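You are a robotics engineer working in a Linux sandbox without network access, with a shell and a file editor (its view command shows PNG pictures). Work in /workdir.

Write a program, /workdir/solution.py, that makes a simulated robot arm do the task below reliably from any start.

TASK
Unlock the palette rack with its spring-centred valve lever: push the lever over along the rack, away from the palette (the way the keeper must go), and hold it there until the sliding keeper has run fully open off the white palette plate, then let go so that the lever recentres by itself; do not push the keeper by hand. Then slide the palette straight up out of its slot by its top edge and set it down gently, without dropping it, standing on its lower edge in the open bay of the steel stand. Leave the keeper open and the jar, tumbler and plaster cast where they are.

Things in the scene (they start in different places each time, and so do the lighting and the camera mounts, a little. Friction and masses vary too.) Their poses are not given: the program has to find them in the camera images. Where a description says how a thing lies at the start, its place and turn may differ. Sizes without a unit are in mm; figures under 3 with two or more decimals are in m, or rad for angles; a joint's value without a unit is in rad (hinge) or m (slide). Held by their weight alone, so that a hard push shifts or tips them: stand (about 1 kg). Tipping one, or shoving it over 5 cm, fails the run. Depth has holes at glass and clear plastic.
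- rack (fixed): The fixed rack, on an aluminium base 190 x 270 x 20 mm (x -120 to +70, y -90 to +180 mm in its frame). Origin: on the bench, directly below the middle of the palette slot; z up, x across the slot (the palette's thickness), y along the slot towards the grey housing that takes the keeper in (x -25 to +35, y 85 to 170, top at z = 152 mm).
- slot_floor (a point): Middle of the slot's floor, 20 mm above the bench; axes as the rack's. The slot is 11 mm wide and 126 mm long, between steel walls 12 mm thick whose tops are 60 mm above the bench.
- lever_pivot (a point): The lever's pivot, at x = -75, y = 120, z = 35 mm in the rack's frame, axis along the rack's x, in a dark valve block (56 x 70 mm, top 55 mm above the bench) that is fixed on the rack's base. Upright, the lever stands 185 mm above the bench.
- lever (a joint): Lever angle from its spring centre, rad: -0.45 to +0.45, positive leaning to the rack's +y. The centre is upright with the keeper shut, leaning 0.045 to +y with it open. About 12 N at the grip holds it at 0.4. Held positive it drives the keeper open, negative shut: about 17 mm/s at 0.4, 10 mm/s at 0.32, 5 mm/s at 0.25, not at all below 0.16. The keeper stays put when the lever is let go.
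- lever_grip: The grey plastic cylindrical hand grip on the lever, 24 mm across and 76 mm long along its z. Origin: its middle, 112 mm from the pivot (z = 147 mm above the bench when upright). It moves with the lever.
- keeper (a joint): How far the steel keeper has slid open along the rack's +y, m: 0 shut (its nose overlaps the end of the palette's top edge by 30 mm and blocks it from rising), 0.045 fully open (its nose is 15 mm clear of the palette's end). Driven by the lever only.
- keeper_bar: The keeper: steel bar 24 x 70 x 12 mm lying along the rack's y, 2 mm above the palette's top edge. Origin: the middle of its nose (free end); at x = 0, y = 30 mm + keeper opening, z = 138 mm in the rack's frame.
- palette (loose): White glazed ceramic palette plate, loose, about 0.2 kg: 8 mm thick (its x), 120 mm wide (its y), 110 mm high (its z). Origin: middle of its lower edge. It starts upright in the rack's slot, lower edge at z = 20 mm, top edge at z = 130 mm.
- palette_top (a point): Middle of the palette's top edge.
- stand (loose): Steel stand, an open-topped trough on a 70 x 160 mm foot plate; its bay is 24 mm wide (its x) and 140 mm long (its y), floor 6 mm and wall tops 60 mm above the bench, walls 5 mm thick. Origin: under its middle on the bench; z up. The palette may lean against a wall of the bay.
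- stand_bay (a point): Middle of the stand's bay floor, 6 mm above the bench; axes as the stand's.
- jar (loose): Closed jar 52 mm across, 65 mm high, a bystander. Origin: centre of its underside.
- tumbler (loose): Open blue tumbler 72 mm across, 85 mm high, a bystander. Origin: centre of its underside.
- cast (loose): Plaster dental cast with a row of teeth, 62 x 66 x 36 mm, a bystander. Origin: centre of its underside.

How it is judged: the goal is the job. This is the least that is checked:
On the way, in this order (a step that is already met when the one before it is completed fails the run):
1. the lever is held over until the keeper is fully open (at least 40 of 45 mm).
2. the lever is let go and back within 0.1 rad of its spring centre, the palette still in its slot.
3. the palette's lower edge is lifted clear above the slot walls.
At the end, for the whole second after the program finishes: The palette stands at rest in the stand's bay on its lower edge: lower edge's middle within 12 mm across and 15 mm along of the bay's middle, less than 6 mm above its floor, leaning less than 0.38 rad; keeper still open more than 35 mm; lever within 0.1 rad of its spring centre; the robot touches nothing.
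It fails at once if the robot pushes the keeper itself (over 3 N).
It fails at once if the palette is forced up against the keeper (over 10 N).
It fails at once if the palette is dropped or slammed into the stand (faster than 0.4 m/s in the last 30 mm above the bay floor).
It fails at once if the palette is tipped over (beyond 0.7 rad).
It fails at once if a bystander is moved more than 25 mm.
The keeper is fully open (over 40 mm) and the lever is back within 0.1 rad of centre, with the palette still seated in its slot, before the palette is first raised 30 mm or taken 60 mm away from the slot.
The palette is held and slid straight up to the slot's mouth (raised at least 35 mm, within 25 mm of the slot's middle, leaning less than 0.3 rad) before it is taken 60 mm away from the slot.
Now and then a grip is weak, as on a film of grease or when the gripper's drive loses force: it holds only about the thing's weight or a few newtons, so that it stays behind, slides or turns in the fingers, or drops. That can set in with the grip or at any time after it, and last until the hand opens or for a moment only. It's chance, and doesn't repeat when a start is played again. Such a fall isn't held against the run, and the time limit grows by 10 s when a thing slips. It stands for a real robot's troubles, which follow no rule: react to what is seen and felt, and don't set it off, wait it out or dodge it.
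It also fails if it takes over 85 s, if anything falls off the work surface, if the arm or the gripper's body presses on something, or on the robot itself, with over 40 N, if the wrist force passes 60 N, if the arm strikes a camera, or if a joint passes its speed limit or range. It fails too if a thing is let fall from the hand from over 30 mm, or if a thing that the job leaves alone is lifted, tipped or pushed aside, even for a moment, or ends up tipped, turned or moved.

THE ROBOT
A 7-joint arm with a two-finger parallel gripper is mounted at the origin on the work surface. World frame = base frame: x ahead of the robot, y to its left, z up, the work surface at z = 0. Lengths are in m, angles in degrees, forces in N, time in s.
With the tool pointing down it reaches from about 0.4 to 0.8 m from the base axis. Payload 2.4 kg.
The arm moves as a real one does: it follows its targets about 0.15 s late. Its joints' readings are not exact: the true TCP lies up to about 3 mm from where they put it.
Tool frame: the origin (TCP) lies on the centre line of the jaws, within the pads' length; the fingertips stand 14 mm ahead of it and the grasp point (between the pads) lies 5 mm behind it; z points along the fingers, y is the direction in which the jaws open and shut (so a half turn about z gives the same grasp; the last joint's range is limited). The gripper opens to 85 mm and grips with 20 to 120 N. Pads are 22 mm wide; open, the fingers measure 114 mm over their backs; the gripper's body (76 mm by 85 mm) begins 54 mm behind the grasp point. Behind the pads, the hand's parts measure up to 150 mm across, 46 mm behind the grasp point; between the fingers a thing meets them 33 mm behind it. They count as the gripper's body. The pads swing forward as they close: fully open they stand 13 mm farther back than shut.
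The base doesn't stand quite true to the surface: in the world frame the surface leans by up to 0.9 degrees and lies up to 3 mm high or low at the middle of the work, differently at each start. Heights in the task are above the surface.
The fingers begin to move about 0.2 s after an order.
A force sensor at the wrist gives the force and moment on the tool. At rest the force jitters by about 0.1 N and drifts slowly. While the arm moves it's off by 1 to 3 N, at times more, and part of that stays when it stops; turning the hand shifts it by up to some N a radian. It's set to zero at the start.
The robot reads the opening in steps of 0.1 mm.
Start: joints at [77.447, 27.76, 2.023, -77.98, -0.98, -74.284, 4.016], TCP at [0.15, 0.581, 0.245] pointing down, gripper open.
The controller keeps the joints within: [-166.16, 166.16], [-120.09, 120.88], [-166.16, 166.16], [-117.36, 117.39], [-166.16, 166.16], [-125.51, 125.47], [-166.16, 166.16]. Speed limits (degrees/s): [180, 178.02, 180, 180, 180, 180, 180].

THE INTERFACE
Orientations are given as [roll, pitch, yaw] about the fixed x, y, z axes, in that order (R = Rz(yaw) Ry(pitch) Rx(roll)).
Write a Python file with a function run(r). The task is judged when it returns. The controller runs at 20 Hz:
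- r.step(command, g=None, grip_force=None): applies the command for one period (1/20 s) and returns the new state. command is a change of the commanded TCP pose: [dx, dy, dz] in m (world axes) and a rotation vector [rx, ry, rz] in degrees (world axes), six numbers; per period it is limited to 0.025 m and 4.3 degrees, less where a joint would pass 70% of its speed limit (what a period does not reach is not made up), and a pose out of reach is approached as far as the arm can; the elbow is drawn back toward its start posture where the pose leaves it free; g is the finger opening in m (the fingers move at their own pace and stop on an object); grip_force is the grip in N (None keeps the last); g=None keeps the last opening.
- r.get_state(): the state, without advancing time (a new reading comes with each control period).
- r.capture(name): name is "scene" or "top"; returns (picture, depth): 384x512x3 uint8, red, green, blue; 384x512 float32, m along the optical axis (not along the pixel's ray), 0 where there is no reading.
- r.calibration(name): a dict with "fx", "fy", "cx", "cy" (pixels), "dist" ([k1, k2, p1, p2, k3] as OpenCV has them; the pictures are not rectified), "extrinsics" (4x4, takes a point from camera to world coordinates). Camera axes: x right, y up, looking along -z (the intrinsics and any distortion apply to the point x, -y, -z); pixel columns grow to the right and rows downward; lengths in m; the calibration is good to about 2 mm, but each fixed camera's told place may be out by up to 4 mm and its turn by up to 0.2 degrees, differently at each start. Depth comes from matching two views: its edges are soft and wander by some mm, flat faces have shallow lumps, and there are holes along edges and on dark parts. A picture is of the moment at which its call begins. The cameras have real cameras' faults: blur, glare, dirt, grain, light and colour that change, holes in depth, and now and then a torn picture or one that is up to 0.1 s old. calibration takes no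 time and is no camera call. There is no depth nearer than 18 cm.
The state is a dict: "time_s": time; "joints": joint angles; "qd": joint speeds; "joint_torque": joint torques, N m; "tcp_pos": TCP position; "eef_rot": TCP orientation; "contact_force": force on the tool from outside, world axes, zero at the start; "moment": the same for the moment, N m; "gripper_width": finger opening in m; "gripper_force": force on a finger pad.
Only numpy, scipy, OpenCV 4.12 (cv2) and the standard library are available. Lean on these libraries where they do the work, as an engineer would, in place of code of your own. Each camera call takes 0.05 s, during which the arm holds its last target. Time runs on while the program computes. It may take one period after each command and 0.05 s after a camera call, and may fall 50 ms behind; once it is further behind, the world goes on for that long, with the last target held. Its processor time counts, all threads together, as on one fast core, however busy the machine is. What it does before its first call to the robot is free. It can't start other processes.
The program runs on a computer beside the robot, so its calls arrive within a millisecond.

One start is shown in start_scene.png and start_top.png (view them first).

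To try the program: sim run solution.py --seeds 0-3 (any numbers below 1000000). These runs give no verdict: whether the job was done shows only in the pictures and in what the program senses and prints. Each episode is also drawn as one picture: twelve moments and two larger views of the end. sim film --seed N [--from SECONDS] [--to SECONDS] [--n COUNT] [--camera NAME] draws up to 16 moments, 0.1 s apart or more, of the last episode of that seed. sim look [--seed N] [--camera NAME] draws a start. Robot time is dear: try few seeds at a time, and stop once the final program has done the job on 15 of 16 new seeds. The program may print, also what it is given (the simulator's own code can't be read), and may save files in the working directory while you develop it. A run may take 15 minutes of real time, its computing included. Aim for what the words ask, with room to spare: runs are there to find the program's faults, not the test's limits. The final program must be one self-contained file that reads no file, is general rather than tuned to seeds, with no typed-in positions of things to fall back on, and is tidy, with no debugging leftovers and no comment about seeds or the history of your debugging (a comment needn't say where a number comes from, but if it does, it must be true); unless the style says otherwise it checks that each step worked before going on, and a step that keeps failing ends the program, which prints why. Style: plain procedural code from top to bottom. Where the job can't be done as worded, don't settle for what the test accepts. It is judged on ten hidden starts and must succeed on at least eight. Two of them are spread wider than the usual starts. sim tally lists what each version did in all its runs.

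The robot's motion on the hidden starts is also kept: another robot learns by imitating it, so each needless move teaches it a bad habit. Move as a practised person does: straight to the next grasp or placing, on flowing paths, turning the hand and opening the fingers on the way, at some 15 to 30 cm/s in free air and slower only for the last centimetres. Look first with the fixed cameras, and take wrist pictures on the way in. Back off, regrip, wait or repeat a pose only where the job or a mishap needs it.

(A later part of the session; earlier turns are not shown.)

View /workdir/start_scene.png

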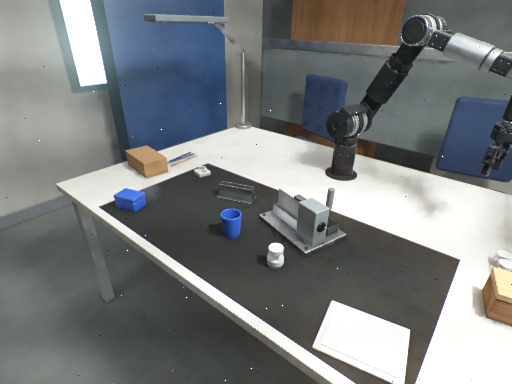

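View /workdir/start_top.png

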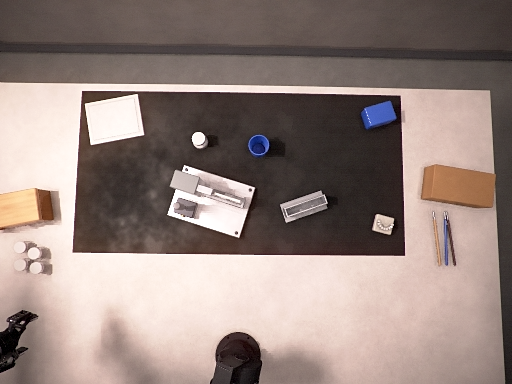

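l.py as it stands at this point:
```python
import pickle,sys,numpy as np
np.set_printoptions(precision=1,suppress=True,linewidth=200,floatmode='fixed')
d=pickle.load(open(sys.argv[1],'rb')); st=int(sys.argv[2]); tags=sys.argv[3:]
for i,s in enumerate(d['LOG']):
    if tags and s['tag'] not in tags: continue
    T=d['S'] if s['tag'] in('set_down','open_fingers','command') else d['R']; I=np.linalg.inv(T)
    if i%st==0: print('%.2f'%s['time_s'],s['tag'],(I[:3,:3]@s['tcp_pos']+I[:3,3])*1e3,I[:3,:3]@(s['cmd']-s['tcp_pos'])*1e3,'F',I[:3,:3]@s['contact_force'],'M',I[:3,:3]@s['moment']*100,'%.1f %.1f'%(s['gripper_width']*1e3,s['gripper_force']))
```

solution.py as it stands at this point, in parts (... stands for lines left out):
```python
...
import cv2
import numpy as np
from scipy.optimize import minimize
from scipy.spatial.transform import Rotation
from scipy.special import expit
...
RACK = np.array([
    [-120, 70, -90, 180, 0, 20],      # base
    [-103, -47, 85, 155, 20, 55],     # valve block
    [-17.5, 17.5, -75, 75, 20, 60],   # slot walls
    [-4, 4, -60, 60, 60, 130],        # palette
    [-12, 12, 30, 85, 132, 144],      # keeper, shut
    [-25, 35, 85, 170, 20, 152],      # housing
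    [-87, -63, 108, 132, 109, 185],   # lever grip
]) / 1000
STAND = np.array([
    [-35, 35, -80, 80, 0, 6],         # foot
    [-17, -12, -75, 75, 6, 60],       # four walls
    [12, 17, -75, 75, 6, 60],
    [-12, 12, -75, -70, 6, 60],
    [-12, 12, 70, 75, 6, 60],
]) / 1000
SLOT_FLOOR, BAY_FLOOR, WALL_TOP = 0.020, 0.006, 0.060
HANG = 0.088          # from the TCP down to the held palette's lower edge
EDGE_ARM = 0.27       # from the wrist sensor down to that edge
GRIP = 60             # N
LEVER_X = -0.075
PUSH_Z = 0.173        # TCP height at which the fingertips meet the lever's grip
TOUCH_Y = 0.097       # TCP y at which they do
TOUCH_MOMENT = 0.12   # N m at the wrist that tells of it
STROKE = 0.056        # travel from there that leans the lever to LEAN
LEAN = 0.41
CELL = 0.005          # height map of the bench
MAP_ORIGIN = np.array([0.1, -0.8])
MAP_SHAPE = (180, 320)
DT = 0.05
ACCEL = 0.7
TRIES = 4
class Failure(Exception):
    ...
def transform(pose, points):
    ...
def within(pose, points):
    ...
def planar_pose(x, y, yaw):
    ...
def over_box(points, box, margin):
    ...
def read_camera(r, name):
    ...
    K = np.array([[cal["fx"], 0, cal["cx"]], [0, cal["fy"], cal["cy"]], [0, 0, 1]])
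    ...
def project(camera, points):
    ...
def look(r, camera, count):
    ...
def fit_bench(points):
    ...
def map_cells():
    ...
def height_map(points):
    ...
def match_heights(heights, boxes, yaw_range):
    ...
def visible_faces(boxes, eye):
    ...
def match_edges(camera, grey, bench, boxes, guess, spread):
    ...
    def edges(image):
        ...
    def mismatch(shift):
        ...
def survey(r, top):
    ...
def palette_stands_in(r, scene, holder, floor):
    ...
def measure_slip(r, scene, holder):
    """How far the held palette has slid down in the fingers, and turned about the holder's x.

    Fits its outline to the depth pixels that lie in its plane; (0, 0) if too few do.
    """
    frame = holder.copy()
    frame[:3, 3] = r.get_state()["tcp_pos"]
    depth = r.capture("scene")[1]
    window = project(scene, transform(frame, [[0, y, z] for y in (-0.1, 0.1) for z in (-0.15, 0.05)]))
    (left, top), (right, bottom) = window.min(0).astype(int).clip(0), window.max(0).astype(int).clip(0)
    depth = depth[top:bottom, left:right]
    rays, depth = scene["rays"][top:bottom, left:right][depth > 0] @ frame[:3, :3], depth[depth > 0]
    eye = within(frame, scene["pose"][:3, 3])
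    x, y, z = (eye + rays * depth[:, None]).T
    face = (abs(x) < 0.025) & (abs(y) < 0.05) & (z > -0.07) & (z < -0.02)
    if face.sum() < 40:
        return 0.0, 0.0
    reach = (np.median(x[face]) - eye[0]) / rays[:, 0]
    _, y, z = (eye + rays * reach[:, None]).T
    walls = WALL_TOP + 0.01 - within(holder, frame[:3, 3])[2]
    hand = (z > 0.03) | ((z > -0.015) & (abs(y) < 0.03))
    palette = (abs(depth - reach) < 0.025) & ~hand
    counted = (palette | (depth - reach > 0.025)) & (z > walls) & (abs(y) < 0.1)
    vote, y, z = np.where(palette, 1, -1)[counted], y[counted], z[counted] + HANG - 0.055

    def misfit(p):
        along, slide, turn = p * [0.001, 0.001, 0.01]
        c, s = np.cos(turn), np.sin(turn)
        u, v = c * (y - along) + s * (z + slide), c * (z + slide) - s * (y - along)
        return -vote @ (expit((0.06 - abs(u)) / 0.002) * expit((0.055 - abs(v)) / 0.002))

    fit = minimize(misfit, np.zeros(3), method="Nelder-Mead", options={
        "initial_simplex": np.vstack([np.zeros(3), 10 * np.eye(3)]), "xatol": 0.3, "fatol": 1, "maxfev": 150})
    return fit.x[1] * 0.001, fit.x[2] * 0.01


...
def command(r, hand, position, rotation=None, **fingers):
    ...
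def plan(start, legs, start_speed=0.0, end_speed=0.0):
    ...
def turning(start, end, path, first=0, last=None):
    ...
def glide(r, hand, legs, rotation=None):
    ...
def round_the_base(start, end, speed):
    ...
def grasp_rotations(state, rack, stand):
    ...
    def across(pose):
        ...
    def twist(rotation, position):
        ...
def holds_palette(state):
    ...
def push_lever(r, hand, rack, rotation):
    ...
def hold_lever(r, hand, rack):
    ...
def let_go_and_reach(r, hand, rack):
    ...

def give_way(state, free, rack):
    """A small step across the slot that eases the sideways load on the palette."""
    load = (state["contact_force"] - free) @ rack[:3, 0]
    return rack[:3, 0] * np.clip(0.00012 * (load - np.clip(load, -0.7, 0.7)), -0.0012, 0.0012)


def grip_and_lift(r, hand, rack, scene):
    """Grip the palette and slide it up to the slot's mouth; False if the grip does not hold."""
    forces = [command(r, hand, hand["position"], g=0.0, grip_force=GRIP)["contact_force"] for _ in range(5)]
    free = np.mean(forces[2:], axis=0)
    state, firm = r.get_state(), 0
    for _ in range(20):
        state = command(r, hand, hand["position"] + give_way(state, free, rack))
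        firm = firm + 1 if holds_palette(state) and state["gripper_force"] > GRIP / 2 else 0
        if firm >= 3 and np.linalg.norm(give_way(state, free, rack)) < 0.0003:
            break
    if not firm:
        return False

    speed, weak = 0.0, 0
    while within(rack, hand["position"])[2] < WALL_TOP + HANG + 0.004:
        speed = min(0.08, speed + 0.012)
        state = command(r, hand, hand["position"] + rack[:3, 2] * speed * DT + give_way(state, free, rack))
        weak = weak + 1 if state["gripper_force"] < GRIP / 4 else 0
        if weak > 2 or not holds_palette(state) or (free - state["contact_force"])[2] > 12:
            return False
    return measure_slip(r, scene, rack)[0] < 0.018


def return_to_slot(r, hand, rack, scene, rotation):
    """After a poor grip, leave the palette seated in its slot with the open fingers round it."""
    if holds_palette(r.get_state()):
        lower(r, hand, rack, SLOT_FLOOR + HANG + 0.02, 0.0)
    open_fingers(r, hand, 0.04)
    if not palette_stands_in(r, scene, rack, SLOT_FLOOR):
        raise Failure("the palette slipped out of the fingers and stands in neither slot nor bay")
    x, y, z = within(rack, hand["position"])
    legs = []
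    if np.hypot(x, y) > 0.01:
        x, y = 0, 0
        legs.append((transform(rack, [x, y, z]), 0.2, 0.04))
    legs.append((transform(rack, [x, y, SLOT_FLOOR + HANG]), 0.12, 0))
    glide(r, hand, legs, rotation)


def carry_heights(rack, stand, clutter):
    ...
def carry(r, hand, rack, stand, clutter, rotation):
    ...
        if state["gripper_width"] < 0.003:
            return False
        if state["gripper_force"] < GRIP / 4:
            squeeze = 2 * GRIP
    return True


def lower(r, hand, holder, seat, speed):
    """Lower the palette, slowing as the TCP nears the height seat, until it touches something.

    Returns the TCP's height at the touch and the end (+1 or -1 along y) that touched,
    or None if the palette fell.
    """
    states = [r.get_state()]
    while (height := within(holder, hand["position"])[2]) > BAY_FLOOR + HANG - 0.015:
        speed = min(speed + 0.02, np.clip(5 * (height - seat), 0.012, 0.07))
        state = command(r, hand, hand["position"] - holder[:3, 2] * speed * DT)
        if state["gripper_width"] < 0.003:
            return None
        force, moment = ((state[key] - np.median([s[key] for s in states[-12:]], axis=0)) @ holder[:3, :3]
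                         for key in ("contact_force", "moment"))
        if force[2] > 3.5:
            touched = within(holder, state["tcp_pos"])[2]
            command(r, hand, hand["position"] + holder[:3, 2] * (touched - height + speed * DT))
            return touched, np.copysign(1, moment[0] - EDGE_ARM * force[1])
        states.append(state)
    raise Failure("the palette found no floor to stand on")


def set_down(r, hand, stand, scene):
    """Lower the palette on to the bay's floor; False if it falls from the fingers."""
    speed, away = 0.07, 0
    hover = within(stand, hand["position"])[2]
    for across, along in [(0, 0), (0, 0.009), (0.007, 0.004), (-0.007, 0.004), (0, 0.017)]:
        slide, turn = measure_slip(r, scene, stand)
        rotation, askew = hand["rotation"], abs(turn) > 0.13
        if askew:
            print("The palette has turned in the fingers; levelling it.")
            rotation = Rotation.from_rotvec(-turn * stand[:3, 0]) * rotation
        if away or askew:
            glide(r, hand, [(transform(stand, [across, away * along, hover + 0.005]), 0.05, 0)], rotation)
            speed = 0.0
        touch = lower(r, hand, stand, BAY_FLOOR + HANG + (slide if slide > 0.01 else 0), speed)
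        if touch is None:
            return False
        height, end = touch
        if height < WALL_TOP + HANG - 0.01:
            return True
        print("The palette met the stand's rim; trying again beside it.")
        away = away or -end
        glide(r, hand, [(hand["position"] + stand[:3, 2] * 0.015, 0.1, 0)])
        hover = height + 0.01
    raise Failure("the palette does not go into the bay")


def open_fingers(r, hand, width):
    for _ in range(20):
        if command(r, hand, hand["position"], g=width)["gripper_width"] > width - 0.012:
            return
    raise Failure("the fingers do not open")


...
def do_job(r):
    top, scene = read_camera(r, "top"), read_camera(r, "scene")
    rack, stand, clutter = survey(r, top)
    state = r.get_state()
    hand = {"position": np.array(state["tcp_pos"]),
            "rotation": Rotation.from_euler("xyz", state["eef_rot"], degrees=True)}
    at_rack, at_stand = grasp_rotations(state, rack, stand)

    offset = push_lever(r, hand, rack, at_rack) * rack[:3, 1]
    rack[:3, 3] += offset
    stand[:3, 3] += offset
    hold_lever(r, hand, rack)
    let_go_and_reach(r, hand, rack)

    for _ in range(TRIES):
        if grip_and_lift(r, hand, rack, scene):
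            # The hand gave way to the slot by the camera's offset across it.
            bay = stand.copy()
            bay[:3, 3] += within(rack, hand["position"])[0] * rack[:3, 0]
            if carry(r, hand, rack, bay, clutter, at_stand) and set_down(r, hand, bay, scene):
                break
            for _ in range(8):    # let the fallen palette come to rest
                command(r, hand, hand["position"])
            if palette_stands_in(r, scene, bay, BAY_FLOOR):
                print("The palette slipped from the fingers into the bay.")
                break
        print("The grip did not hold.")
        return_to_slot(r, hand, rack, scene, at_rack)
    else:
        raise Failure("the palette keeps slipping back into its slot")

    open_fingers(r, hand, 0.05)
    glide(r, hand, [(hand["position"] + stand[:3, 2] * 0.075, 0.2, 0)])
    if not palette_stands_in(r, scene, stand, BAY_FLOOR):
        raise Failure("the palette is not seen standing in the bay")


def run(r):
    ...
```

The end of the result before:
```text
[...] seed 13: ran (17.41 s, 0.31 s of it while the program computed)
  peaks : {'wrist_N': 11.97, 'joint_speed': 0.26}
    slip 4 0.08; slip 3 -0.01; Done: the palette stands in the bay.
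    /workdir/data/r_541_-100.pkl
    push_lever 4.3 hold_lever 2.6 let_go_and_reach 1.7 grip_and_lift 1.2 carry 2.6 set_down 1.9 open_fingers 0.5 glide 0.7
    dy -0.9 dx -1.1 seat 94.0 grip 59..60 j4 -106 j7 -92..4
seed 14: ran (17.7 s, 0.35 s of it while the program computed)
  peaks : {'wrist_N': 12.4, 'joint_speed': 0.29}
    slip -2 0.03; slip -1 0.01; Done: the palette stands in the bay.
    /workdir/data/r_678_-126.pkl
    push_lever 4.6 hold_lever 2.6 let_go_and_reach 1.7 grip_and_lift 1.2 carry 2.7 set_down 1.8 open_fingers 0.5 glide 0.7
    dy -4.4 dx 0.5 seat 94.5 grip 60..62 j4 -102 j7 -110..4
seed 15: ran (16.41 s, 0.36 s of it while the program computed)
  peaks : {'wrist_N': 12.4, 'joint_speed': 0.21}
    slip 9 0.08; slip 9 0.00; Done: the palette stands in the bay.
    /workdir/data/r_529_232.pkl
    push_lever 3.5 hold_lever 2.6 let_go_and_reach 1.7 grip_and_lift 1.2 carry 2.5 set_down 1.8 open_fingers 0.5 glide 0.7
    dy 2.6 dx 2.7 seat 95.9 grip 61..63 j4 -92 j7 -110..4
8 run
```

```bash
cd /workdir; python - <<'E'
s=open('solution.py').read()
s=s.replace('''        rotation, askew = hand["rotation"], abs(turn) > 0.13
''','''        # The turn is seen only roughly: a slight one counts once the rim has been felt.
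        rotation, askew = hand["rotation"], abs(turn) > (0.09 if away else 0.18)
''').replace('[0] < 0.018','[0] < 0.02')
open('solution.py','w').write(s)
E
cat > fault.py <<'E'
_step=_R.step
def _fstep(s,c,**k):
    t=s._tag(); c=np.array(c); R=s.loc['rack']; S=s.loc['stand']; n=s.__dict__.setdefault('n',{}); n[t]=n.get(t,0)+1
    fake=False
    if MODE in('stay','slid') and t=='grip_and_lift' and not n.get('done'):
        if within(R,s.cmd)[2]<.108+(.04 if MODE=='stay' else .022): k['g']=.014; fake=n[t]>8
        else: k['g']=0.0; n['done']=1
    if MODE in('stay','slid') and t=='grip_and_lift' and n.get('done',9)<7 and MODE=='slid': n['done']+=1; fake=True
    if MODE=='turn' and t=='carry' and 15<n[t]<=25: c[3:]+=R[:3,0]*1.4
    if MODE=='turn2' and t=='carry' and 15<n[t]<=25: c[3:]-=R[:3,0]*.8
    if MODE=='across' and t=='carry' and 15<n[t]<=25: c[:3]-=S[:3,0]*.0012
    if MODE=='along' and t=='carry' and 15<n[t]<=25: c[:3]+=S[:3,1]*.0014
    if MODE=='late' and t=='set_down':
        if n[t]==14: k['g']=.012
        if n[t]==17: k['g']=0.0
    st=s.r.step(c,**k); s.LOG.append(dict(st,tag=t,cmd=s.cmd+c[:3]))
    return dict(st,gripper_width=.007,gripper_force=60.) if fake else st
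_R.step=_fstep
E
i=8; for m in stay slid turn turn2 across along late; do (cat solution.py wrap.py; echo "MODE='$m'"; cat fault.py) > f_$m.py; echo "== $m"; sim run f_$m.py --seeds $i | grep -v -e printed -e '1 run'| sed 's/(forces.*limit)//'; i=$((i+1)); done
```

```text
== stay
seed 8: ran (18.49 s, 0.29 s of it while the program computed)
  peaks : {'wrist_N': 13.58, 'joint_speed': 0.3}
    The grip did not hold.
    slip 1 0.02; slip -0 0.00; Done: the palette stands in the bay.
    /workdir/data/r_475_159.pkl
    push_lever 3.6 hold_lever 2.8 let_go_and_reach 1.7 grip_and_lift 1.2 return_to_slot 0.9 grip_and_lift 1.2 carry 2.1 set_down 1.9 open_fingers 0.5 glide 0.7
    dy 2.8 dx 0.0 seat 94.0 grip 59..62 j4 -107 j7 -105..4
seed 8 drawn, picture: /workdir/pics/film_29_8.png
== slid
seed 9: ran (19.55 s, 0.3 s of it while the program computed)
  peaks : {'wrist_N': 12.72, 'joint_speed': 0.3}
    slip 22 -0.45; The grip did not hold.
    slip 4 0.01; slip 3 0.00; Done: the palette stands in the bay.
    /workdir/data/r_557_-127.pkl
    push_lever 4.5 hold_lever 2.6 let_go_and_reach 1.7 grip_and_lift 1.2 return_to_slot 1.0 grip_and_lift 1.4 carry 2.1 set_down 1.9 open_fingers 0.5 glide 0.7
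    dy 2.5 dx -3.8 seat 94.3 grip 58..59 j4 -105 j7 -111..4
seed 9 drawn, picture: /workdir/pics/film_30_9.png
== turn
seed 10: ran (15.47 s, 0.32 s of it while the program computed)
  peaks : {'wrist_N': 15.1, 'joint_speed': 0.38}
    slip -5 0.11; slip -5 0.18; Done: the palette stands in the bay.
    /workdir/data/r_524_82.pkl
    push_lever 3.8 hold_lever 2.7 let_go_and_reach 1.7 grip_and_lift 1.2 carry 2.1 set_down 0.9 open_fingers 0.5 glide 0.7
    dy -0.9 dx 0.0 seat 132.1 grip 60..63 j4 -98 j7 -132..4
seed 10 drawn, picture: /workdir/pics/film_31_10.png
== turn2
seed 11: ran (15.4 s, 0.3 s of it while the program computed)
  peaks : {'wrist_N': 16.75, 'joint_speed': 0.19}
    slip 1 -0.16; slip 7 0.16; Done: the palette stands in the bay.
    /workdir/data/r_537_114.pkl
    push_lever 3.8 hold_lever 2.6 let_go_and_reach 1.7 grip_and_lift 1.6 carry 1.9 set_down 0.9 open_fingers 0.5 glide 0.7
    dy 6.1 dx 4.3 seat 136.0 grip 62..66 j4 -96 j7 -82..4
seed 11 drawn, picture: /workdir/pics/film_32_11.png
== across
seed 12: stopped at 14.46 s: the force at the wrist passed 60 N (14.46 s, 0.31 s of it while the program computed)
  peaks : {'wrist_N': 60.38, 'joint_speed': 0.24}
    slip 7 0.15; slip 6 0.04; /workdir/data/r_590_-143.pkl
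seed 12 drawn, picture: /workdir/pics/film_33_12.png
== along
seed 13: ran (18.39 s, 0.29 s of it while the program computed)
  peaks : {'wrist_N': 21.4, 'joint_speed': 0.26}
    slip 2 0.12; slip 2 -0.04; The palette met the stand's rim; trying again beside it.
    slip 2 0.00; Done: the palette stands in the bay.
    /workdir/data/r_541_-100.pkl
    push_lever 4.3 hold_lever 2.6 let_go_and_reach 1.7 grip_and_lift 1.2 carry 2.6 set_down 2.9 open_fingers 0.5 glide 0.7
    dy -0.9 dx -1.1 seat 95.6 grip 59..63 j4 -106 j7 -92..4
seed 13 drawn, picture: /workdir/pics/film_34_13.png
== late
seed 14: ran (17.39 s, 0.29 s of it while the program computed)
  peaks : {'wrist_N': 29.71, 'joint_speed': 0.29}
    slip -0 0.08; slip -0 0.02; Done: the palette stands in the bay.
    /workdir/data/r_678_-126.pkl
    push_lever 4.6 hold_lever 3.0 let_go_and_reach 1.7 grip_and_lift 1.2 carry 2.7 set_down 1.2 open_fingers 0.5 glide 0.7
    dy -4.4 dx 0.5 seat 116.0 grip 0..69 j4 -102 j7 -110..4
seed 14 drawn, picture: /workdir/pics/film_35_14.png
```

```bash
cd /workdir; python l.py data/r_590_-143.pkl 1 set_down | tail -9; echo;  python l.py data/r_678_-126.pkl 1 set_down open_fingers| tail -18;echo; python l.py data/r_524_82.pkl 1 set_down open_fingers | tail -18; echo; python l.py data/r_529_232.pkl 1 set_down open_fingers
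```

```text
15.22 set_down [-0.3 -0.4 97.3] [ 0.0  0.3 -2.4] F [ 0.5  0.0 -2.8] M [-0.4  1.2  1.1] 7.3 59.3
15.28 set_down [-0.3 -0.4 96.6] [ 0.1  0.4 -2.3] F [ 0.5  0.2 -2.5] M [-0.9  0.2  1.8] 7.3 59.3
15.32 set_down [-0.4 -0.5 96.0] [ 0.1  0.4 -2.3] F [ 0.3  0.2 -2.6] M [-1.4  0.8  2.2] 7.3 59.3
15.38 set_down [-0.4 -0.5 95.4] [ 0.1  0.5 -2.3] F [ 0.4  0.1 -2.5] M [-0.8 -0.7  1.4] 7.3 59.3
15.43 set_down [-0.4 -0.5 94.8] [ 0.1  0.5 -2.3] F [ 0.3 -0.2 -2.7] M [ 0.4 -0.3  2.0] 7.3 59.3
15.47 set_down [-0.4 -0.5 94.2] [ 0.1  0.5 -2.3] F [ 0.2 -0.2 -2.4] M [ 0.2 -1.1  0.5] 7.3 59.3
15.53 set_down [-0.4 -0.5 93.5] [ 0.1  0.4 -2.2] F [ 0.3 -0.1 -2.3] M [-0.4  0.8 -0.4] 7.3 59.3
15.57 set_down [-0.5 -0.5 93.3] [ 0.2  0.5 -2.6] F [ 1.8 -0.7 15.3] M [  6.2 -43.8  -3.6] 7.3 62.1
15.62 set_down [-0.5 -0.5 93.4] [ 0.2  0.5 -0.0] F [ 2.2  0.2 14.8] M [ 20.6 -46.7  -4.3] 7.3 62.0

14.49 set_down [  0.7   0.4 140.7] [ -0.2  -0.3 -10.2] F [-0.2  0.2 -1.8] M [-0.2  1.2  1.5] 7.3 60.3
14.54 set_down [  0.7   0.4 137.2] [ -0.2  -0.3 -10.2] F [-0.5 -0.5 -2.3] M [ 2.7  0.7 -1.3] 7.3 60.3
14.59 set_down [  0.7   0.4 133.7] [ -0.2  -0.3 -10.2] F [-0.3 -0.2 -2.3] M [ 0.4  1.2 -0.6] 7.3 60.3
14.64 set_down [  0.8   0.4 130.3] [ -0.3  -0.3 -10.3] F [-0.2 -0.5  0.1] M [ 1.9  0.8 -0.6] 11.5 0.0
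14.69 set_down [  0.9   0.3 127.0] [ -0.4  -0.3 -10.5] F [-0.3 -0.3  0.3] M [-0.1  1.8  0.3] 12.0 0.0
14.74 set_down [  1.0   0.3 123.5] [ -0.5  -0.3 -10.5] F [-0.0 -0.4 -0.1] M [-0.6 -0.2  0.0] 12.0 0.0
14.79 set_down [  0.8   0.4 119.9] [ -0.3  -0.4 -10.4] F [-2.2  0.1 -3.0] M [-0.4 11.2 -3.5] 6.5 44.8
14.84 set_down [  1.0   0.1 116.7] [ -0.5  -0.1 -10.7] F [-0.6 -3.7 16.4] M [-10.1  11.2   1.6] 6.1 66.0
14.89 set_down [  2.4  -0.5 116.0] [-1.8  0.6  0.8] F [-1.5 -1.5 36.0] M [65.7 62.6  5.0] 6.1 68.7
14.94 open_fingers [  2.7  -0.5 116.1] [-2.2  0.6  0.7] F [-2.7 -0.9 24.2] M [70.1 76.6  2.0] 6.1 67.2
14.99 open_fingers [  2.3  -0.2 116.3] [-1.8  0.3  0.5] F [-1.9 -0.3 13.9] M [80.3 51.7  7.4] 6.1 65.6
15.04 open_fingers [  1.8   0.0 116.4] [-1.3  0.0  0.3] F [-1.2  0.0 11.5] M [83.9 31.3  6.8] 6.1 65.2
15.09 open_fingers [  1.5   0.2 116.5] [-1.0 -0.1  0.2] F [-0.4  0.1 10.6] M [83.4 21.3  5.9] 6.1 65.1
15.14 open_fingers [  1.1   0.2 116.2] [-0.6 -0.1  0.6] F [-0.1 -0.3 -1.2] M [0.5 4.8 0.2] 12.0 0.0
15.19 open_fingers [  0.9   0.1 116.2] [-0.4 -0.1  0.5] F [ 0.1  0.0 -0.2] M [ 0.7 -0.4  1.0] 19.4 0.0
15.24 open_fingers [  0.7   0.1 116.3] [-0.2 -0.1  0.5] F [0.1 0.0 0.5] M [-0.1  1.3  0.8] 26.8 0.0
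15.29 open_fingers [  0.6   0.1 116.3] [-0.0 -0.1  0.5] F [ 0.2 -0.0 -0.0] M [-0.1  0.4  1.1] 34.3 0.0
15.34 open_fingers [  0.4   0.1 116.2] [ 0.1 -0.1  0.5] F [-0.0 -0.1 -0.2] M [0.6 0.2 1.8] 41.7 0.0

12.57 set_down [  0.3   0.2 158.7] [ -0.3  -0.2 -10.7] F [-0.9 -0.2 -2.0] M [-25.1   3.4  -0.6] 7.3 59.5
12.62 set_down [  0.2   0.2 155.1] [ -0.2  -0.2 -10.6] F [-0.3 -0.4 -2.0] M [-23.6   3.9  -0.6] 7.3 59.5
12.67 set_down [  0.2   0.1 151.5] [ -0.2  -0.1 -10.5] F [ 0.3 -0.5 -2.6] M [-27.2   2.0  -1.7] 7.3 59.5
12.72 set_down [  0.2   0.0 148.0] [ -0.2  -0.0 -10.5] F [-0.1 -0.4 -1.9] M [-25.0   2.1  -2.3] 7.3 59.5
12.77 set_down [  0.1   0.0 144.5] [ -0.1  -0.0 -10.5] F [ 0.3 -0.4 -1.9] M [-25.4   3.6  -2.1] 7.3 59.5
12.82 set_down [  0.1  -0.0 141.0] [ -0.1   0.0 -10.5] F [ 0.2 -0.4 -1.9] M [-26.0   4.5  -1.5] 7.3 59.5
12.87 set_down [  0.1  -0.0 137.4] [ -0.1   0.0 -10.4] F [ 0.2 -0.8 -2.1] M [-25.7   2.2  -2.2] 7.3 59.5
12.92 set_down [  0.1  -0.1 134.0] [ -0.1   0.1 -10.5] F [-0.2 -3.6  6.2] M [-14.2   4.6  -1.4] 7.3 60.9
12.97 set_down [  0.0  -1.3 132.1] [-0.0  1.3  1.9] F [-0.5 -5.9 17.0] M [60.8  6.7  1.8] 7.3 62.8
13.02 open_fingers [ -0.1  -1.8 131.7] [0.1 1.8 2.3] F [-1.0 -2.6 13.5] M [100.7   4.9   3.1] 7.3 62.3
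13.07 open_fingers [ -0.1  -1.5 132.1] [0.1 1.5 1.9] F [-0.3 -2.5  8.8] M [43.1 -2.6 -1.0] 7.3 61.6
13.12 open_fingers [ -0.1  -1.3 132.6] [0.1 1.3 1.4] F [-0.4 -2.0  4.2] M [-4.3  1.2 -0.1] 7.3 60.8
13.17 open_fingers [ -0.0  -1.1 132.8] [0.0 1.1 1.1] F [-0.2 -2.0  2.0] M [-27.6   1.6  -0.8] 7.3 60.4
13.22 open_fingers [  0.0  -0.6 132.9] [-0.0  0.6  1.1] F [-0.4 -0.2  0.3] M [-16.7   1.8   0.8] 13.2 0.0
13.27 open_fingers [  0.2  -0.1 133.0] [-0.2  0.1  1.0] F [-0.1 -0.2 -0.1] M [-15.2   1.4  -1.7] 20.6 0.0
13.32 open_fingers [  0.3   0.0 133.2] [-0.3 -0.0  0.8] F [-0.1 -0.4  0.1] M [-15.8   3.2  -3.4] 28.1 0.0
13.37 open_fingers [  0.4   0.0 133.5] [-0.4 -0.0  0.5] F [-0.3 -0.2 -0.1] M [-15.8   3.7  -0.5] 35.5 0.0
13.42 open_fingers [  0.4   0.0 133.8] [-0.4 -0.0  0.2] F [-0.2 -0.4 -0.0] M [-16.7   1.8  -1.3] 43.1 0.0

12.21 set_down [ -2.3  -0.7 189.1] [-0.4  1.1 -9.6] F [ 0.4  0.6 -2.1] M [ 0.6 -1.7  1.5] 7.1 60.9
12.26 set_down [ -2.1  -0.7 185.4] [-0.6  1.2 -9.4] F [ 0.4 -0.1 -2.3] M [-0.0 -1.7 -0.7] 7.1 60.9
12.31 set_down [ -2.6  -0.7 182.6] [ -0.1   1.1 -10.1] F [ 0.6  0.2 -1.4] M [-0.1 -0.3  0.8] 7.1 60.9
12.36 set_down [ -3.1  -0.7 179.8] [  0.4   1.1 -10.8] F [ 0.4 -0.2 -1.3] M [-0.6  0.7  1.4] 7.1 60.9
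12.41 set_down [ -3.3  -0.8 176.7] [  0.6   1.2 -11.2] F [-0.2  0.2 -1.1] M [ 0.7 -0.6  0.8] 7.1 60.9
12.46 set_down [ -3.3  -0.9 173.3] [  0.7   1.3 -11.3] F [ 0.4 -0.2 -1.7] M [-0.4 -0.2  0.1] 7.1 60.9
12.51 set_down [ -3.3  -1.0 169.7] [  0.6   1.4 -11.2] F [ 0.6  0.3 -1.8] M [-1.0 -0.3  0.8] 7.1 60.9
12.56 set_down [ -3.1  -0.8 166.1] [  0.5   1.3 -11.1] F [-0.0  0.1 -1.3] M [ 0.8 -2.2  0.8] 7.1 60.9
12.61 set_down [ -3.0  -0.6 162.5] [  0.4   1.1 -11.0] F [ 0.5  0.0 -1.8] M [ 0.1 -2.9  2.3] 7.1 60.9
12.66 set_down [ -3.0  -0.5 158.9] [  0.3   0.9 -10.9] F [ 0.1 -0.2 -1.9] M [-0.6  0.6 -0.9] 7.1 60.9
12.71 set_down [ -2.9  -0.3 155.3] [  0.3   0.8 -10.8] F [-0.2 -0.0 -2.1] M [-2.5  1.0  1.2] 7.1 60.9
12.76 set_down [ -2.9  -0.2 151.8] [  0.2   0.7 -10.8] F [ 0.0 -0.5 -2.0] M [ 0.5 -1.5 -1.1] 7.1 60.9
12.81 set_down [ -2.9  -0.1 148.3] [  0.2   0.6 -10.8] F [ 0.2 -0.4 -2.2] M [ 1.7 -1.7  1.7] 7.1 60.9
12.86 set_down [ -2.9  -0.1 144.8] [  0.2   0.5 -10.8] F [ 0.0 -0.2 -2.1] M [-0.3 -1.2  1.6] 7.1 60.9
12.91 set_down [ -2.8  -0.0 141.3] [  0.2   0.5 -10.8] F [ 0.2  0.0 -2.1] M [-0.8  0.3  0.0] 7.1 60.9
12.96 set_down [ -2.8   0.0 137.8] [  0.2   0.4 -10.8] F [-0.1  0.2 -2.1] M [ 0.1 -0.7  1.4] 7.1 60.9
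13.01 set_down [ -2.8   0.0 134.2] [  0.1   0.4 -10.7] F [ 0.2 -0.0 -1.6] M [-1.3 -0.1  0.3] 7.1 60.9
13.06 set_down [ -2.8   0.1 130.7] [  0.1   0.4 -10.7] F [ 0.2 -0.1 -1.4] M [ 0.3 -1.4  1.7] 7.1 60.9
13.11 set_down [ -2.8   0.1 127.2] [  0.1   0.4 -10.7] F [ 0.6  0.2 -1.8] M [-1.8 -0.1  0.9] 7.1 60.9
13.16 set_down [ -2.8   0.1 123.7] [  0.1   0.4 -10.7] F [ 0.2 -0.3 -1.5] M [-0.6 -1.4  0.7] 7.1 60.9
13.21 set_down [ -2.8   0.1 120.2] [  0.1   0.4 -10.7] F [-0.0  0.2 -1.4] M [-1.4 -1.4 -0.9] 7.1 60.9
13.26 set_down [ -2.8   0.1 116.7] [  0.1   0.4 -10.7] F [ 0.1  0.2 -1.8] M [ 0.0  1.7 -1.7] 7.1 60.9
13.31 set_down [ -2.8   0.1 113.2] [  0.1   0.4 -10.2] F [-0.1  0.2 -1.6] M [-1.3  0.4 -1.1] 7.1 60.9
13.36 set_down [ -2.8   0.1 109.8] [ 0.1  0.4 -9.1] F [ 0.6  0.1 -1.7] M [1.5 1.3 0.1] 7.1 60.9
13.41 set_down [ -2.7   0.0 106.6] [ 0.0  0.4 -7.5] F [ 0.6 -0.3 -2.0] M [ 0.1 -2.5  2.0] 7.1 60.9
13.46 set_down [ -2.6   0.0 103.9] [-0.1  0.4 -6.1] F [ 0.4 -0.0 -2.0] M [-0.2 -0.3  0.4] 7.1 60.9
13.51 set_down [ -2.6  -0.0 101.7] [-0.1  0.4 -4.8] F [ 0.4 -0.5 -2.5] M [-0.2 -2.0  0.5] 7.1 60.9
13.56 set_down [ -2.6   0.0 100.0] [-0.1  0.4 -3.9] F [ 0.5  0.0 -2.3] M [-0.1 -0.8  0.8] 7.1 60.9
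13.61 set_down [-2.7  0.0 98.8] [-0.0  0.4 -3.3] F [ 0.5  0.2 -2.1] M [-2.0  0.4  1.8] 7.1 60.9
13.66 set_down [-2.7  0.1 97.9] [ 0.1  0.4 -3.0] F [ 0.4  0.1 -2.0] M [-1.4  0.6  1.1] 7.1 60.9
13.71 set_down [-2.8  0.1 97.3] [ 0.1  0.3 -2.9] F [ 0.5  0.3 -2.2] M [-1.4  0.6  1.6] 7.1 60.9
13.76 set_down [-2.9  0.1 96.6] [ 0.2  0.3 -2.9] F [ 0.6  0.1 -2.0] M [ 0.0 -1.0  1.9] 7.1 60.9
13.81 set_down [-2.9  0.1 96.0] [ 0.2  0.3 -2.9] F [ 0.3  0.3 -1.6] M [-0.8  0.3  1.9] 7.1 60.9
13.86 set_down [-3.0  0.2 95.9] [ 0.3  0.2 -3.3] F [ 1.0 -1.0  9.0] M [-37.9 -22.7   1.3] 7.1 62.6
13.91 set_down [-3.1  0.3 95.9] [0.5 0.2 0.0] F [ 2.1 -1.4 11.9] M [-43.7 -48.3   2.2] 7.1 63.1
13.96 open_fingers [-3.2  0.3 95.9] [0.5 0.2 0.0] F [ 2.5 -2.0 12.9] M [-55.5 -60.0   1.8] 7.1 63.2
14.01 open_fingers [-3.3  0.3 95.9] [ 0.6  0.1 -0.0] F [ 1.1 -0.3  2.9] M [-24.9 -19.5   2.9] 7.1 61.6
14.06 open_fingers [-3.3  0.3 95.9] [ 0.6  0.1 -0.0] F [ 1.1 -0.2  2.4] M [-20.8 -17.6   2.0] 7.1 61.5
14.11 open_fingers [-3.3  0.3 95.9] [ 0.6  0.2 -0.1] F [ 0.6 -0.1  1.5] M [-18.4  -6.9   2.3] 7.1 61.4
14.16 open_fingers [-3.2  0.2 95.9] [ 0.5  0.2 -0.0] F [0.3 0.1 0.1] M [1.1 0.5 1.4] 13.0 0.0
14.21 open_fingers [-3.0  0.2 96.0] [ 0.4  0.2 -0.1] F [0.5 0.2 0.1] M [0.9 0.9 0.2] 20.4 0.0
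14.26 open_fingers [-2.9  0.2 96.1] [ 0.2  0.3 -0.2] F [0.4 0.1 0.1] M [ 0.4 -1.0  0.6] 27.8 0.0
14.31 open_fingers [-2.9  0.2 96.2] [ 0.2  0.3 -0.3] F [0.4 0.2 0.2] M [0.9 1.0 1.0] 35.4 0.0
14.36 open_fingers [-2.9  0.2 96.4] [ 0.2  0.3 -0.5] F [0.3 0.1 0.2] M [-0.1  2.1  1.7] 42.8 0.0
```

```bash
cd /workdir; python - <<'E'
s=open('solution.py').read()
def sub(a,b,new):
    global s
    i=s.index(a); j=s.index(b,i); s=s[:i]+new+s[j:]
def rep(a,b):
    global s
    assert s.count(a)==1,a; s=s.replace(a,b)
rep('GRIP = 60 ','GRIP = 35 ')
rep('''    walls = WALL_TOP + 0.01 - within(holder, frame[:3, 3])[2]
''','')
rep('''    face = (abs(x) < 0.025) & (abs(y) < 0.05) & (z > -0.07) & (z < -0.02)''','''    walls = WALL_TOP + 0.01 - within(holder, frame[:3, 3])[2]
    face = (abs(x) < 0.025) & (abs(y) < 0.05) & (z > max(walls, -0.07)) & (z < -0.018)''')
rep('lower(r, hand, rack, SLOT_FLOOR + HANG + 0.02, 0.0)','lower(r, hand, rack, SLOT_FLOOR, 0.015, 0.0)')
sub('def lower(','def open_fingers','''def lower(r, hand, holder, floor, slide, speed):
    """Lower the palette, slowly past the rim and near the floor, until it touches something.

    slide is how much lower than usual it hangs. Returns the TCP's height at the touch
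    and the end (+1 or -1 along y) that touched, or None if the palette fell.
    """
    states = [r.get_state()]
    while True:
        edge = within(holder, hand["position"])[2] - HANG
        if edge > WALL_TOP - 0.005:
            limit = np.clip(5 * (edge - slide - WALL_TOP), 0.03, 0.07)
        else:
            limit = 0.045
        speed = min(speed + 0.02, limit, max(5 * (edge - slide - floor), 0.012))
        state = command(r, hand, hand["position"] - holder[:3, 2] * speed * DT)
        if state["gripper_width"] < 0.003:
            return None
        force, moment = ((state[key] - np.median([s[key] for s in states[-12:]], axis=0)) @ holder[:3, :3]
                         for key in ("contact_force", "moment"))
        # In a weak grip the floor pushes the palette up between the fingers unfelt.
        if force[2] > 3.5 or edge < floor - 0.008:
            ahead = (state["tcp_pos"] - hand["position"]) @ holder[:3, 2]
            command(r, hand, hand["position"] + holder[:3, 2] * ahead)
            return within(holder, state["tcp_pos"])[2], np.copysign(1, moment[0] - EDGE_ARM * force[1])
        states.append(state)


def set_down(r, hand, stand, scene):
    """Lower the palette on to the bay's floor; False if it falls from the fingers."""
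    shifts = [(0, 0.009), (0.007, 0.004), (-0.007, 0.004), (0, 0.016)]
    speed, away, across, along = 0.07, 0, 0, 0
    for _ in range(7):
        slide, turn = measure_slip(r, scene, stand)
        slide = slide if slide > 0.01 else 0.0
        rotation = hand["rotation"]
        # The turn is seen only roughly: a slight one counts once the palette has caught.
        askew = abs(turn) > (0.11 if away else 0.18)
        if askew:
            print("The palette has turned in the fingers; levelling it.")
            rotation = Rotation.from_rotvec(-turn * stand[:3, 0]) * rotation
        elif away:
            across, along = shifts.pop(0)
            shifts.append((across, along))
        if away or askew:
            hover = transform(stand, [across, away * along, WALL_TOP + HANG + slide + 0.02])
            glide(r, hand, [(hover, 0.05, 0)], rotation)
            speed = 0.0

        touch = lower(r, hand, stand, BAY_FLOOR, slide, speed)
        if touch is None:
            return False
        height, end = touch
        above_floor = height - HANG - BAY_FLOOR
        if 0.012 < above_floor < 0.04:    # it may have slid on the way down
            slide = measure_slip(r, scene, stand)[0]
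        if above_floor < 0.04 and above_floor - max(slide, 0) <= 0.012:
            return True
        print("The palette caught on the stand; lifting it to try again.")
        away = away or -end
        rise = max(0.015, WALL_TOP + HANG + slide + 0.025 - height)
        glide(r, hand, [(hand["position"] + stand[:3, 2] * rise, 0.1, 0)])
    raise Failure("the palette does not go into the bay")


''')
open('solution.py','w').write(s)
E
sed -i 's/n\[t\]==14/n[t]==22/; s/n\[t\]==17/n[t]==25/' fault.py
i=10; for m in turn turn2 across along late; do (cat solution.py wrap.py; echo "MODE='$m'"; cat fault.py) > f_$m.py; echo "== $m"; sim run f_$m.py --seeds $i | grep -v -e printed -e '1 run'| sed 's/(forces.*limit)//'; i=$((i+1)); done
```

```text
== turn
seed 10: ran (19.07 s, 0.33 s of it while the program computed)
  peaks : {'wrist_N': 11.28, 'joint_speed': 0.38}
    slip -6 0.05; slip -2 0.10; slip -6 0.21; The palette caught on the stand; lifting it to try again.
    slip -1 0.28; The palette has turned in the fingers; levelling it.
    Done: the palette stands in the bay.
    /workdir/data/r_524_82.pkl
    push_lever 3.8 hold_lever 3.0 let_go_and_reach 1.7 grip_and_lift 1.2 carry 2.1 set_down 4.2 open_fingers 0.5 glide 0.7
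    dy -0.9 dx -0.1 seat 96.4 grip 38..40 j4 -98 j7 -132..4
seed 10 drawn, picture: /workdir/pics/film_36_10.png
== turn2
seed 11: ran (18.66 s, 0.31 s of it while the program computed)
  peaks : {'wrist_N': 10.43, 'joint_speed': 0.22}
    slip -1 -0.05; slip 3 0.14; The palette caught on the stand; lifting it to try again.
    slip 4 0.16; The palette has turned in the fingers; levelling it.
    Done: the palette stands in the bay.
    /workdir/data/r_537_114.pkl
    push_lever 3.8 hold_lever 2.6 let_go_and_reach 1.7 grip_and_lift 1.5 carry 1.9 set_down 4.1 open_fingers 0.5 glide 0.7
    dy 6.1 dx 4.6 seat 94.7 grip 34..37 j4 -96 j7 -87..4
seed 11 drawn, picture: /workdir/pics/film_37_11.png
== across
seed 12: ran (21.77 s, 0.32 s of it while the program computed)
  peaks : {'wrist_N': 25.2, 'joint_speed': 0.24}
    slip -4 -0.16; slip 6 0.03; The palette caught on the stand; lifting it to try again.
    slip 10 0.06; The palette caught on the stand; lifting it to try again.
    slip 9 0.03; Done: the palette stands in the bay.
    /workdir/data/r_590_-143.pkl
    push_lever 4.5 hold_lever 2.6 let_go_and_reach 1.7 grip_and_lift 1.2 carry 3.1 set_down 5.5 open_fingers 0.5 glide 0.7
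    dy -0.9 dx 0.3 seat 93.3 grip 37..42 j4 -105 j7 -91..4
seed 12 drawn, picture: /workdir/pics/film_38_12.png
== along
seed 13: ran (19.43 s, 0.28 s of it while the program computed)
  peaks : {'wrist_N': 11.86, 'joint_speed': 0.26}
    slip 3 0.06; slip 3 -0.02; The palette caught on the stand; lifting it to try again.
    slip 4 -0.05; Done: the palette stands in the bay.
    /workdir/data/r_541_-100.pkl
    push_lever 4.3 hold_lever 2.6 let_go_and_reach 1.7 grip_and_lift 1.2 carry 2.6 set_down 3.9 open_fingers 0.5 glide 0.7
    dy -0.9 dx -1.0 seat 94.0 grip 37..39 j4 -106 j7 -92..4
seed 13 drawn, picture: /workdir/pics/film_39_13.png
== late
seed 14: ran (17.38 s, 0.28 s of it while the program computed)
  peaks : {'wrist_N': 12.39, 'joint_speed': 0.29}
    slip -1 0.03; slip -1 0.03; slip 24 0.12; Done: the palette stands in the bay.
    /workdir/data/r_678_-126.pkl
    push_lever 4.6 hold_lever 2.6 let_go_and_reach 1.7 grip_and_lift 1.2 carry 2.7 set_down 1.5 open_fingers 0.5 glide 0.7
    dy -4.4 dx 0.4 seat 120.5 grip 0..41 j4 -102 j7 -110..4
seed 14 drawn, picture: /workdir/pics/film_40_14.png
```

```bash
cd /workdir; sed -i 's/slide = slide if slide > 0.01 else/slide = slide if slide > 0.012 else/' solution.py
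(cat solution.py; cat <<'E'
_mh,_me=match_heights,match_edges; Q=[]
def match_heights(*a):
    o=_mh(*a); Q.append(o[1]); return o
def match_edges(*a):
    o=_me(*a); Q.append(o[1]); Q.append(np.linalg.norm((o[0]-a[4])[:2])*1e3); return o
def run(r):
    top,scene=read_camera(r,'top'),read_camera(r,'scene'); R,S,c=survey(r,top)
    y=lambda T:(np.degrees(np.arctan2(T[1,0],T[0,0]))+90)%180-90
    a,b=grasp_rotations(r.get_state(),R,S)
    print('rack %.2f %5.2f %4.0f stand %.2f %5.2f %4.0f'%(*R[:2,3],np.degrees(np.arctan2(R[1,0],R[0,0])),*S[:2,3],y(S)),'rel',np.round(within(R,S[:3,3])[:2],2),'yaw %4.0f'%a.as_euler('xyz',degrees=True)[2],np.round(Q,2),np.round(carry_heights(R,S,c),2),palette_stands_in(r,scene,R,.02),palette_stands_in(r,scene,S,.006))
E
) > p.py; sim run p.py --seeds 100-147 | grep -v -e peaks -e printed -e drawn | sed 's/: ran.*//' | paste - -
```

```text
seed 100	    rack 0.63  0.06  -16 stand 0.64 -0.30   16 rel [ 0.12 -0.35] yaw   74 [0.9  0.89 0.72 1.3  0.87 2.38] [0.14 0.14] True False
seed 101: stopped at 1.64 s: the program stopped with an error, or used up its computing time (1.64 s, 1.04 s of it while the program computed)	    Traceback (most recent call last):
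      File "/workdir/p.py", line 645, in run	        top,scene=read_camera(r,'top'),read_camera(r,'scene'); R,S,c=survey(r,top)
                                                                     ~~~~~~^^^^^^^	      File "/workdir/p.py", line 223, in survey
        raise Failure("the rack and the stand cannot be made out in the top camera")	    program.Failure: the rack and the stand cannot be made out in the top camera
seed 102	    rack 0.56  0.29   -7 stand 0.54 -0.29    3 rel [ 0.04 -0.58] yaw   83 [0.91 0.87 0.7  2.64 0.74 3.09] [0.14 0.14] True False
seed 103	    rack 0.63 -0.25   12 stand 0.55  0.18    6 rel [0.02 0.44] yaw  102 [0.92 0.91 0.65 1.65 0.78 4.54] [0.19 0.19] True False
seed 104	    rack 0.55  0.23  -13 stand 0.56 -0.08   -4 rel [ 0.08 -0.3 ] yaw   77 [0.89 0.88 0.73 3.22 0.83 6.02] [0.14 0.14] True False
seed 105	    rack 0.56  0.25    0 stand 0.56 -0.17    1 rel [ 0.01 -0.43] yaw   90 [0.92 1.   0.74 3.31 0.15 7.57 0.92 0.87 0.74 3.36 0.88 1.5 ] [0.14 0.14] True False
seed 106	    rack 0.58 -0.11   -1 stand 0.57  0.25  -12 rel [-0.02  0.35] yaw   89 [9.100e-01 1.000e+00 6.500e-01 4.540e+00 5.000e-02 1.283e+01 9.100e-01
     1.000e+00 6.600e-01 4.680e+00 3.100e-01 8.414e+01 9.100e-01 8.700e-01	     6.600e-01 1.210e+00 8.600e-01 3.880e+00] [0.19 0.19] True False
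seed 107	    rack 0.50  0.15    8 stand 0.46 -0.27   20 rel [-0.1  -0.41] yaw  -82 [0.94 0.87 0.6  4.38 0.85 2.11] [0.14 0.14] True False
seed 108	    rack 0.67  0.14   -5 stand 0.46 -0.29   16 rel [-0.18 -0.44] yaw   85 [0.91 0.86 0.63 4.25 0.88 4.96] [0.14 0.14] True False
seed 109	    rack 0.50 -0.22   -6 stand 0.52  0.18    0 rel [-0.02  0.4 ] yaw   84 [9.600e-01 1.000e+00 5.500e-01 3.740e+00 2.000e-02 3.596e+01 9.700e-01
     1.000e+00 4.900e-01 1.490e+00 1.300e-01 3.123e+01 9.600e-01 1.000e+00	     5.700e-01 3.780e+00 0.000e+00 2.166e+01 9.700e-01 8.600e-01 5.600e-01
     3.840e+00 8.400e-01 6.410e+00] [0.19 0.19] True False	seed 110: stopped at 1.56 s: the program stopped with an error, or used up its computing time (1.56 s, 0.96 s of it while the program computed)
    Traceback (most recent call last):	      File "/workdir/p.py", line 645, in run
      File "/workdir/p.py", line 223, in survey	        raise Failure("the rack and the stand cannot be made out in the top camera")
    program.Failure: the rack and the stand cannot be made out in the top camera	seed 111
    rack 0.64  0.06    5 stand 0.52 -0.33   19 rel [-0.16 -0.37] yaw  -85 [ 0.91  1.    0.7   1.48  0.05 23.56  0.9   1.    0.7   1.39  0.03 10.48	      0.91  0.9   0.7   1.41  0.83  3.55] [0.14 0.14] True False
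seed 112	    rack 0.59  0.21  -17 stand 0.41 -0.13  -10 rel [-0.07 -0.38] yaw   73 [0.92 0.9  0.59 4.18 0.56 2.41] [0.14 0.14] True False
seed 113	    rack 0.60  0.06    4 stand 0.60 -0.18  -13 rel [-0.02 -0.24] yaw   94 [0.89 0.9  0.67 3.65 0.87 1.91] [0.14 0.14] True False
seed 114	    rack 0.54 -0.28    7 stand 0.47  0.20    0 rel [-0.    0.48] yaw   97 [ 0.94  1.    0.75  1.62  0.06 16.4   0.94  0.85  0.75  1.55  0.86  4.6 ] [0.19 0.19] True False
seed 115	    rack 0.57 -0.26   11 stand 0.54  0.14   -4 rel [0.05 0.4 ] yaw  101 [0.94 0.9  0.75 2.46 0.83 4.99] [0.19 0.19] True False
seed 116	    rack 0.67  0.24   16 stand 0.56 -0.08    2 rel [-0.19 -0.28] yaw  106 [0.9  0.9  0.52 7.51 0.82 1.05] [0.14 0.14] True False
seed 117	    rack 0.58  0.03   -5 stand 0.45 -0.28   -5 rel [-0.1  -0.32] yaw   85 [9.200e-01 1.000e+00 6.800e-01 4.590e+00 2.000e-02 1.011e+01 9.200e-01
     1.000e+00 6.800e-01 4.770e+00 7.000e-02 3.777e+01 9.200e-01 8.400e-01	     6.800e-01 2.790e+00 8.500e-01 4.040e+00] [0.14 0.14] True False
seed 118	    rack 0.52 -0.17  -10 stand 0.63  0.19   17 rel [0.04 0.38] yaw   80 [0.94 0.9  0.75 3.85 0.84 2.6 ] [0.19 0.19] True False
seed 119	    rack 0.54  0.21  -12 stand 0.48 -0.13  -19 rel [ 0.01 -0.35] yaw   78 [0.92 0.88 0.76 2.15 0.87 6.41] [0.14 0.14] True False
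seed 120	    rack 0.51  0.23    5 stand 0.53 -0.30   -5 rel [-0.03 -0.53] yaw   95 [0.94 0.88 0.52 3.39 0.84 1.3 ] [0.14 0.14] True False
seed 121: stopped at 1.50 s: the program stopped with an error, or used up its computing time (1.5 s, 0.9 s of it while the program computed)	    Traceback (most recent call last):
      File "/workdir/p.py", line 645, in run	        top,scene=read_camera(r,'top'),read_camera(r,'scene'); R,S,c=survey(r,top)
                                                                     ~~~~~~^^^^^^^	      File "/workdir/p.py", line 223, in survey
        raise Failure("the rack and the stand cannot be made out in the top camera")	    program.Failure: the rack and the stand cannot be made out in the top camera
seed 122	    rack 0.68  0.15  -10 stand 0.56 -0.22  -17 rel [-0.06 -0.38] yaw   80 [0.9  0.91 0.57 3.53 0.85 2.83] [0.14 0.14] True False
seed 123	    rack 0.64 -0.07  -10 stand 0.66  0.22   -9 rel [-0.03  0.3 ] yaw   80 [0.93 0.68 0.57 2.73 0.81 0.56] [0.19 0.19] True False
seed 124: stopped at 1.47 s: the program stopped with an error, or used up its computing time (1.47 s, 0.88 s of it while the program computed)	    Traceback (most recent call last):
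      File "/workdir/p.py", line 645, in run	        top,scene=read_camera(r,'top'),read_camera(r,'scene'); R,S,c=survey(r,top)
                                                                     ~~~~~~^^^^^^^	      File "/workdir/p.py", line 223, in survey
        raise Failure("the rack and the stand cannot be made out in the top camera")	    program.Failure: the rack and the stand cannot be made out in the top camera
seed 125	    rack 0.67  0.16  -11 stand 0.47 -0.05   15 rel [-0.15 -0.25] yaw   79 [0.9  0.91 0.56 2.1  0.82 4.26] [0.14 0.14] True False
seed 126	    rack 0.61  0.16   17 stand 0.57 -0.11   18 rel [-0.11 -0.24] yaw  107 [0.9  0.9  0.73 5.91 0.86 1.75] [0.14 0.14] True False
seed 127	    rack 0.61  0.22   14 stand 0.60 -0.19   13 rel [-0.12 -0.4 ] yaw  104 [0.92 0.88 0.66 1.58 0.86 1.04] [0.14 0.14] True False
seed 128	    rack 0.63 -0.12   -3 stand 0.49  0.19   14 rel [-0.15  0.31] yaw   87 [0.9  0.87 0.73 7.42 0.88 6.06] [0.22 0.23] True False
seed 129	    rack 0.56 -0.20   14 stand 0.46  0.14   -6 rel [-0.02  0.35] yaw  104 [0.94 0.91 0.73 3.74 0.88 1.27] [0.19 0.19] True False
seed 130	    rack 0.51 -0.09   -3 stand 0.48  0.24    1 rel [-0.05  0.33] yaw   87 [0.94 0.84 0.7  4.68 0.81 4.23] [0.19 0.19] True False
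seed 131	    rack 0.49  0.20  -12 stand 0.57 -0.27    3 rel [ 0.18 -0.44] yaw   78 [0.93 0.86 0.52 2.21 0.87 2.56] [0.14 0.14] True False
seed 132	    rack 0.58 -0.20   13 stand 0.46  0.17   18 rel [-0.04  0.39] yaw  103 [0.94 0.89 0.64 3.74 0.82 3.54] [0.19 0.19] True False
seed 133	    rack 0.67  0.20    3 stand 0.52 -0.15   15 rel [-0.16 -0.34] yaw   93 [0.89 0.89 0.57 7.15 0.85 3.77] [0.14 0.14] True False
seed 134	    rack 0.62 -0.26   10 stand 0.57  0.23    6 rel [0.03 0.49] yaw  100 [0.92 0.89 0.67 2.3  0.84 7.68] [0.19 0.19] True False
seed 135	    rack 0.66  0.17   17 stand 0.49 -0.20    0 rel [-0.27 -0.31] yaw  107 [0.9  0.88 0.68 5.84 0.79 1.02] [0.14 0.14] True False
seed 136	    rack 0.56  0.18   -4 stand 0.56 -0.16  -11 rel [ 0.03 -0.34] yaw   86 [0.94 0.9  0.81 0.8  0.89 2.05] [0.14 0.14] True False
seed 137	    rack 0.51  0.15    4 stand 0.68 -0.13   -6 rel [ 0.14 -0.29] yaw   94 [0.92 0.81 0.71 2.95 0.84 3.18] [0.14 0.14] True False
seed 138	    rack 0.54  0.11   15 stand 0.57 -0.17  -13 rel [-0.04 -0.28] yaw  105 [0.91 0.9  0.59 5.67 0.85 6.81] [0.14 0.14] True False
seed 139	    rack 0.53  0.21  -15 stand 0.53 -0.28  -11 rel [ 0.12 -0.48] yaw   75 [0.91 0.87 0.75 7.63 0.89 2.94] [0.14 0.14] True False
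seed 140	    rack 0.63  0.21   -9 stand 0.48 -0.20  -11 rel [-0.08 -0.43] yaw   81 [0.92 0.9  0.61 3.68 0.86 6.07] [0.14 0.14] True False
seed 141	    rack 0.57 -0.11  -11 stand 0.50  0.23   -8 rel [-0.13  0.32] yaw   79 [0.94 0.89 0.79 2.42 0.81 3.47] [0.22 0.23] True False
seed 142	    rack 0.65 -0.25   16 stand 0.55  0.10  -10 rel [-0.    0.36] yaw  106 [0.92 0.86 0.76 3.63 0.81 3.15] [0.19 0.19] True False
seed 143	    rack 0.52  0.24    5 stand 0.56 -0.08  -15 rel [ 0.01 -0.33] yaw   95 [0.94 0.9  0.73 3.27 0.84 2.68] [0.14 0.14] True False
seed 144	    rack 0.62 -0.12  -14 stand 0.64  0.20   13 rel [-0.06  0.31] yaw   76 [ 0.92  0.82  0.68  5.31  0.87 11.78] [0.19 0.19] True False
seed 145	    rack 0.47  0.15  -10 stand 0.67 -0.09   11 rel [ 0.24 -0.2 ] yaw   80 [0.93 0.72 0.6  3.96 0.88 3.02] [0.14 0.14] True False
seed 146	    rack 0.56  0.22   -5 stand 0.59 -0.15    9 rel [ 0.06 -0.37] yaw   85 [ 0.92  1.    0.64  4.24  0.18 24.72  0.91  0.88  0.64  5.3   0.85  3.8 ] [0.14 0.14] True False
seed 147: stopped at 1.54 s: the program stopped with an error, or used up its computing time (1.54 s, 0.94 s of it while the program computed)	    Traceback (most recent call last):
      File "/workdir/p.py", line 645, in run	        top,scene=read_camera(r,'top'),read_camera(r,'scene'); R,S,c=survey(r,top)
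                                                                     ~~~~~~^^^^^^^	      File "/workdir/p.py", line 223, in survey
        raise Failure("the rack and the stand cannot be made out in the top camera")	    program.Failure: the rack and the stand cannot be made out in the top camera
48 run
```

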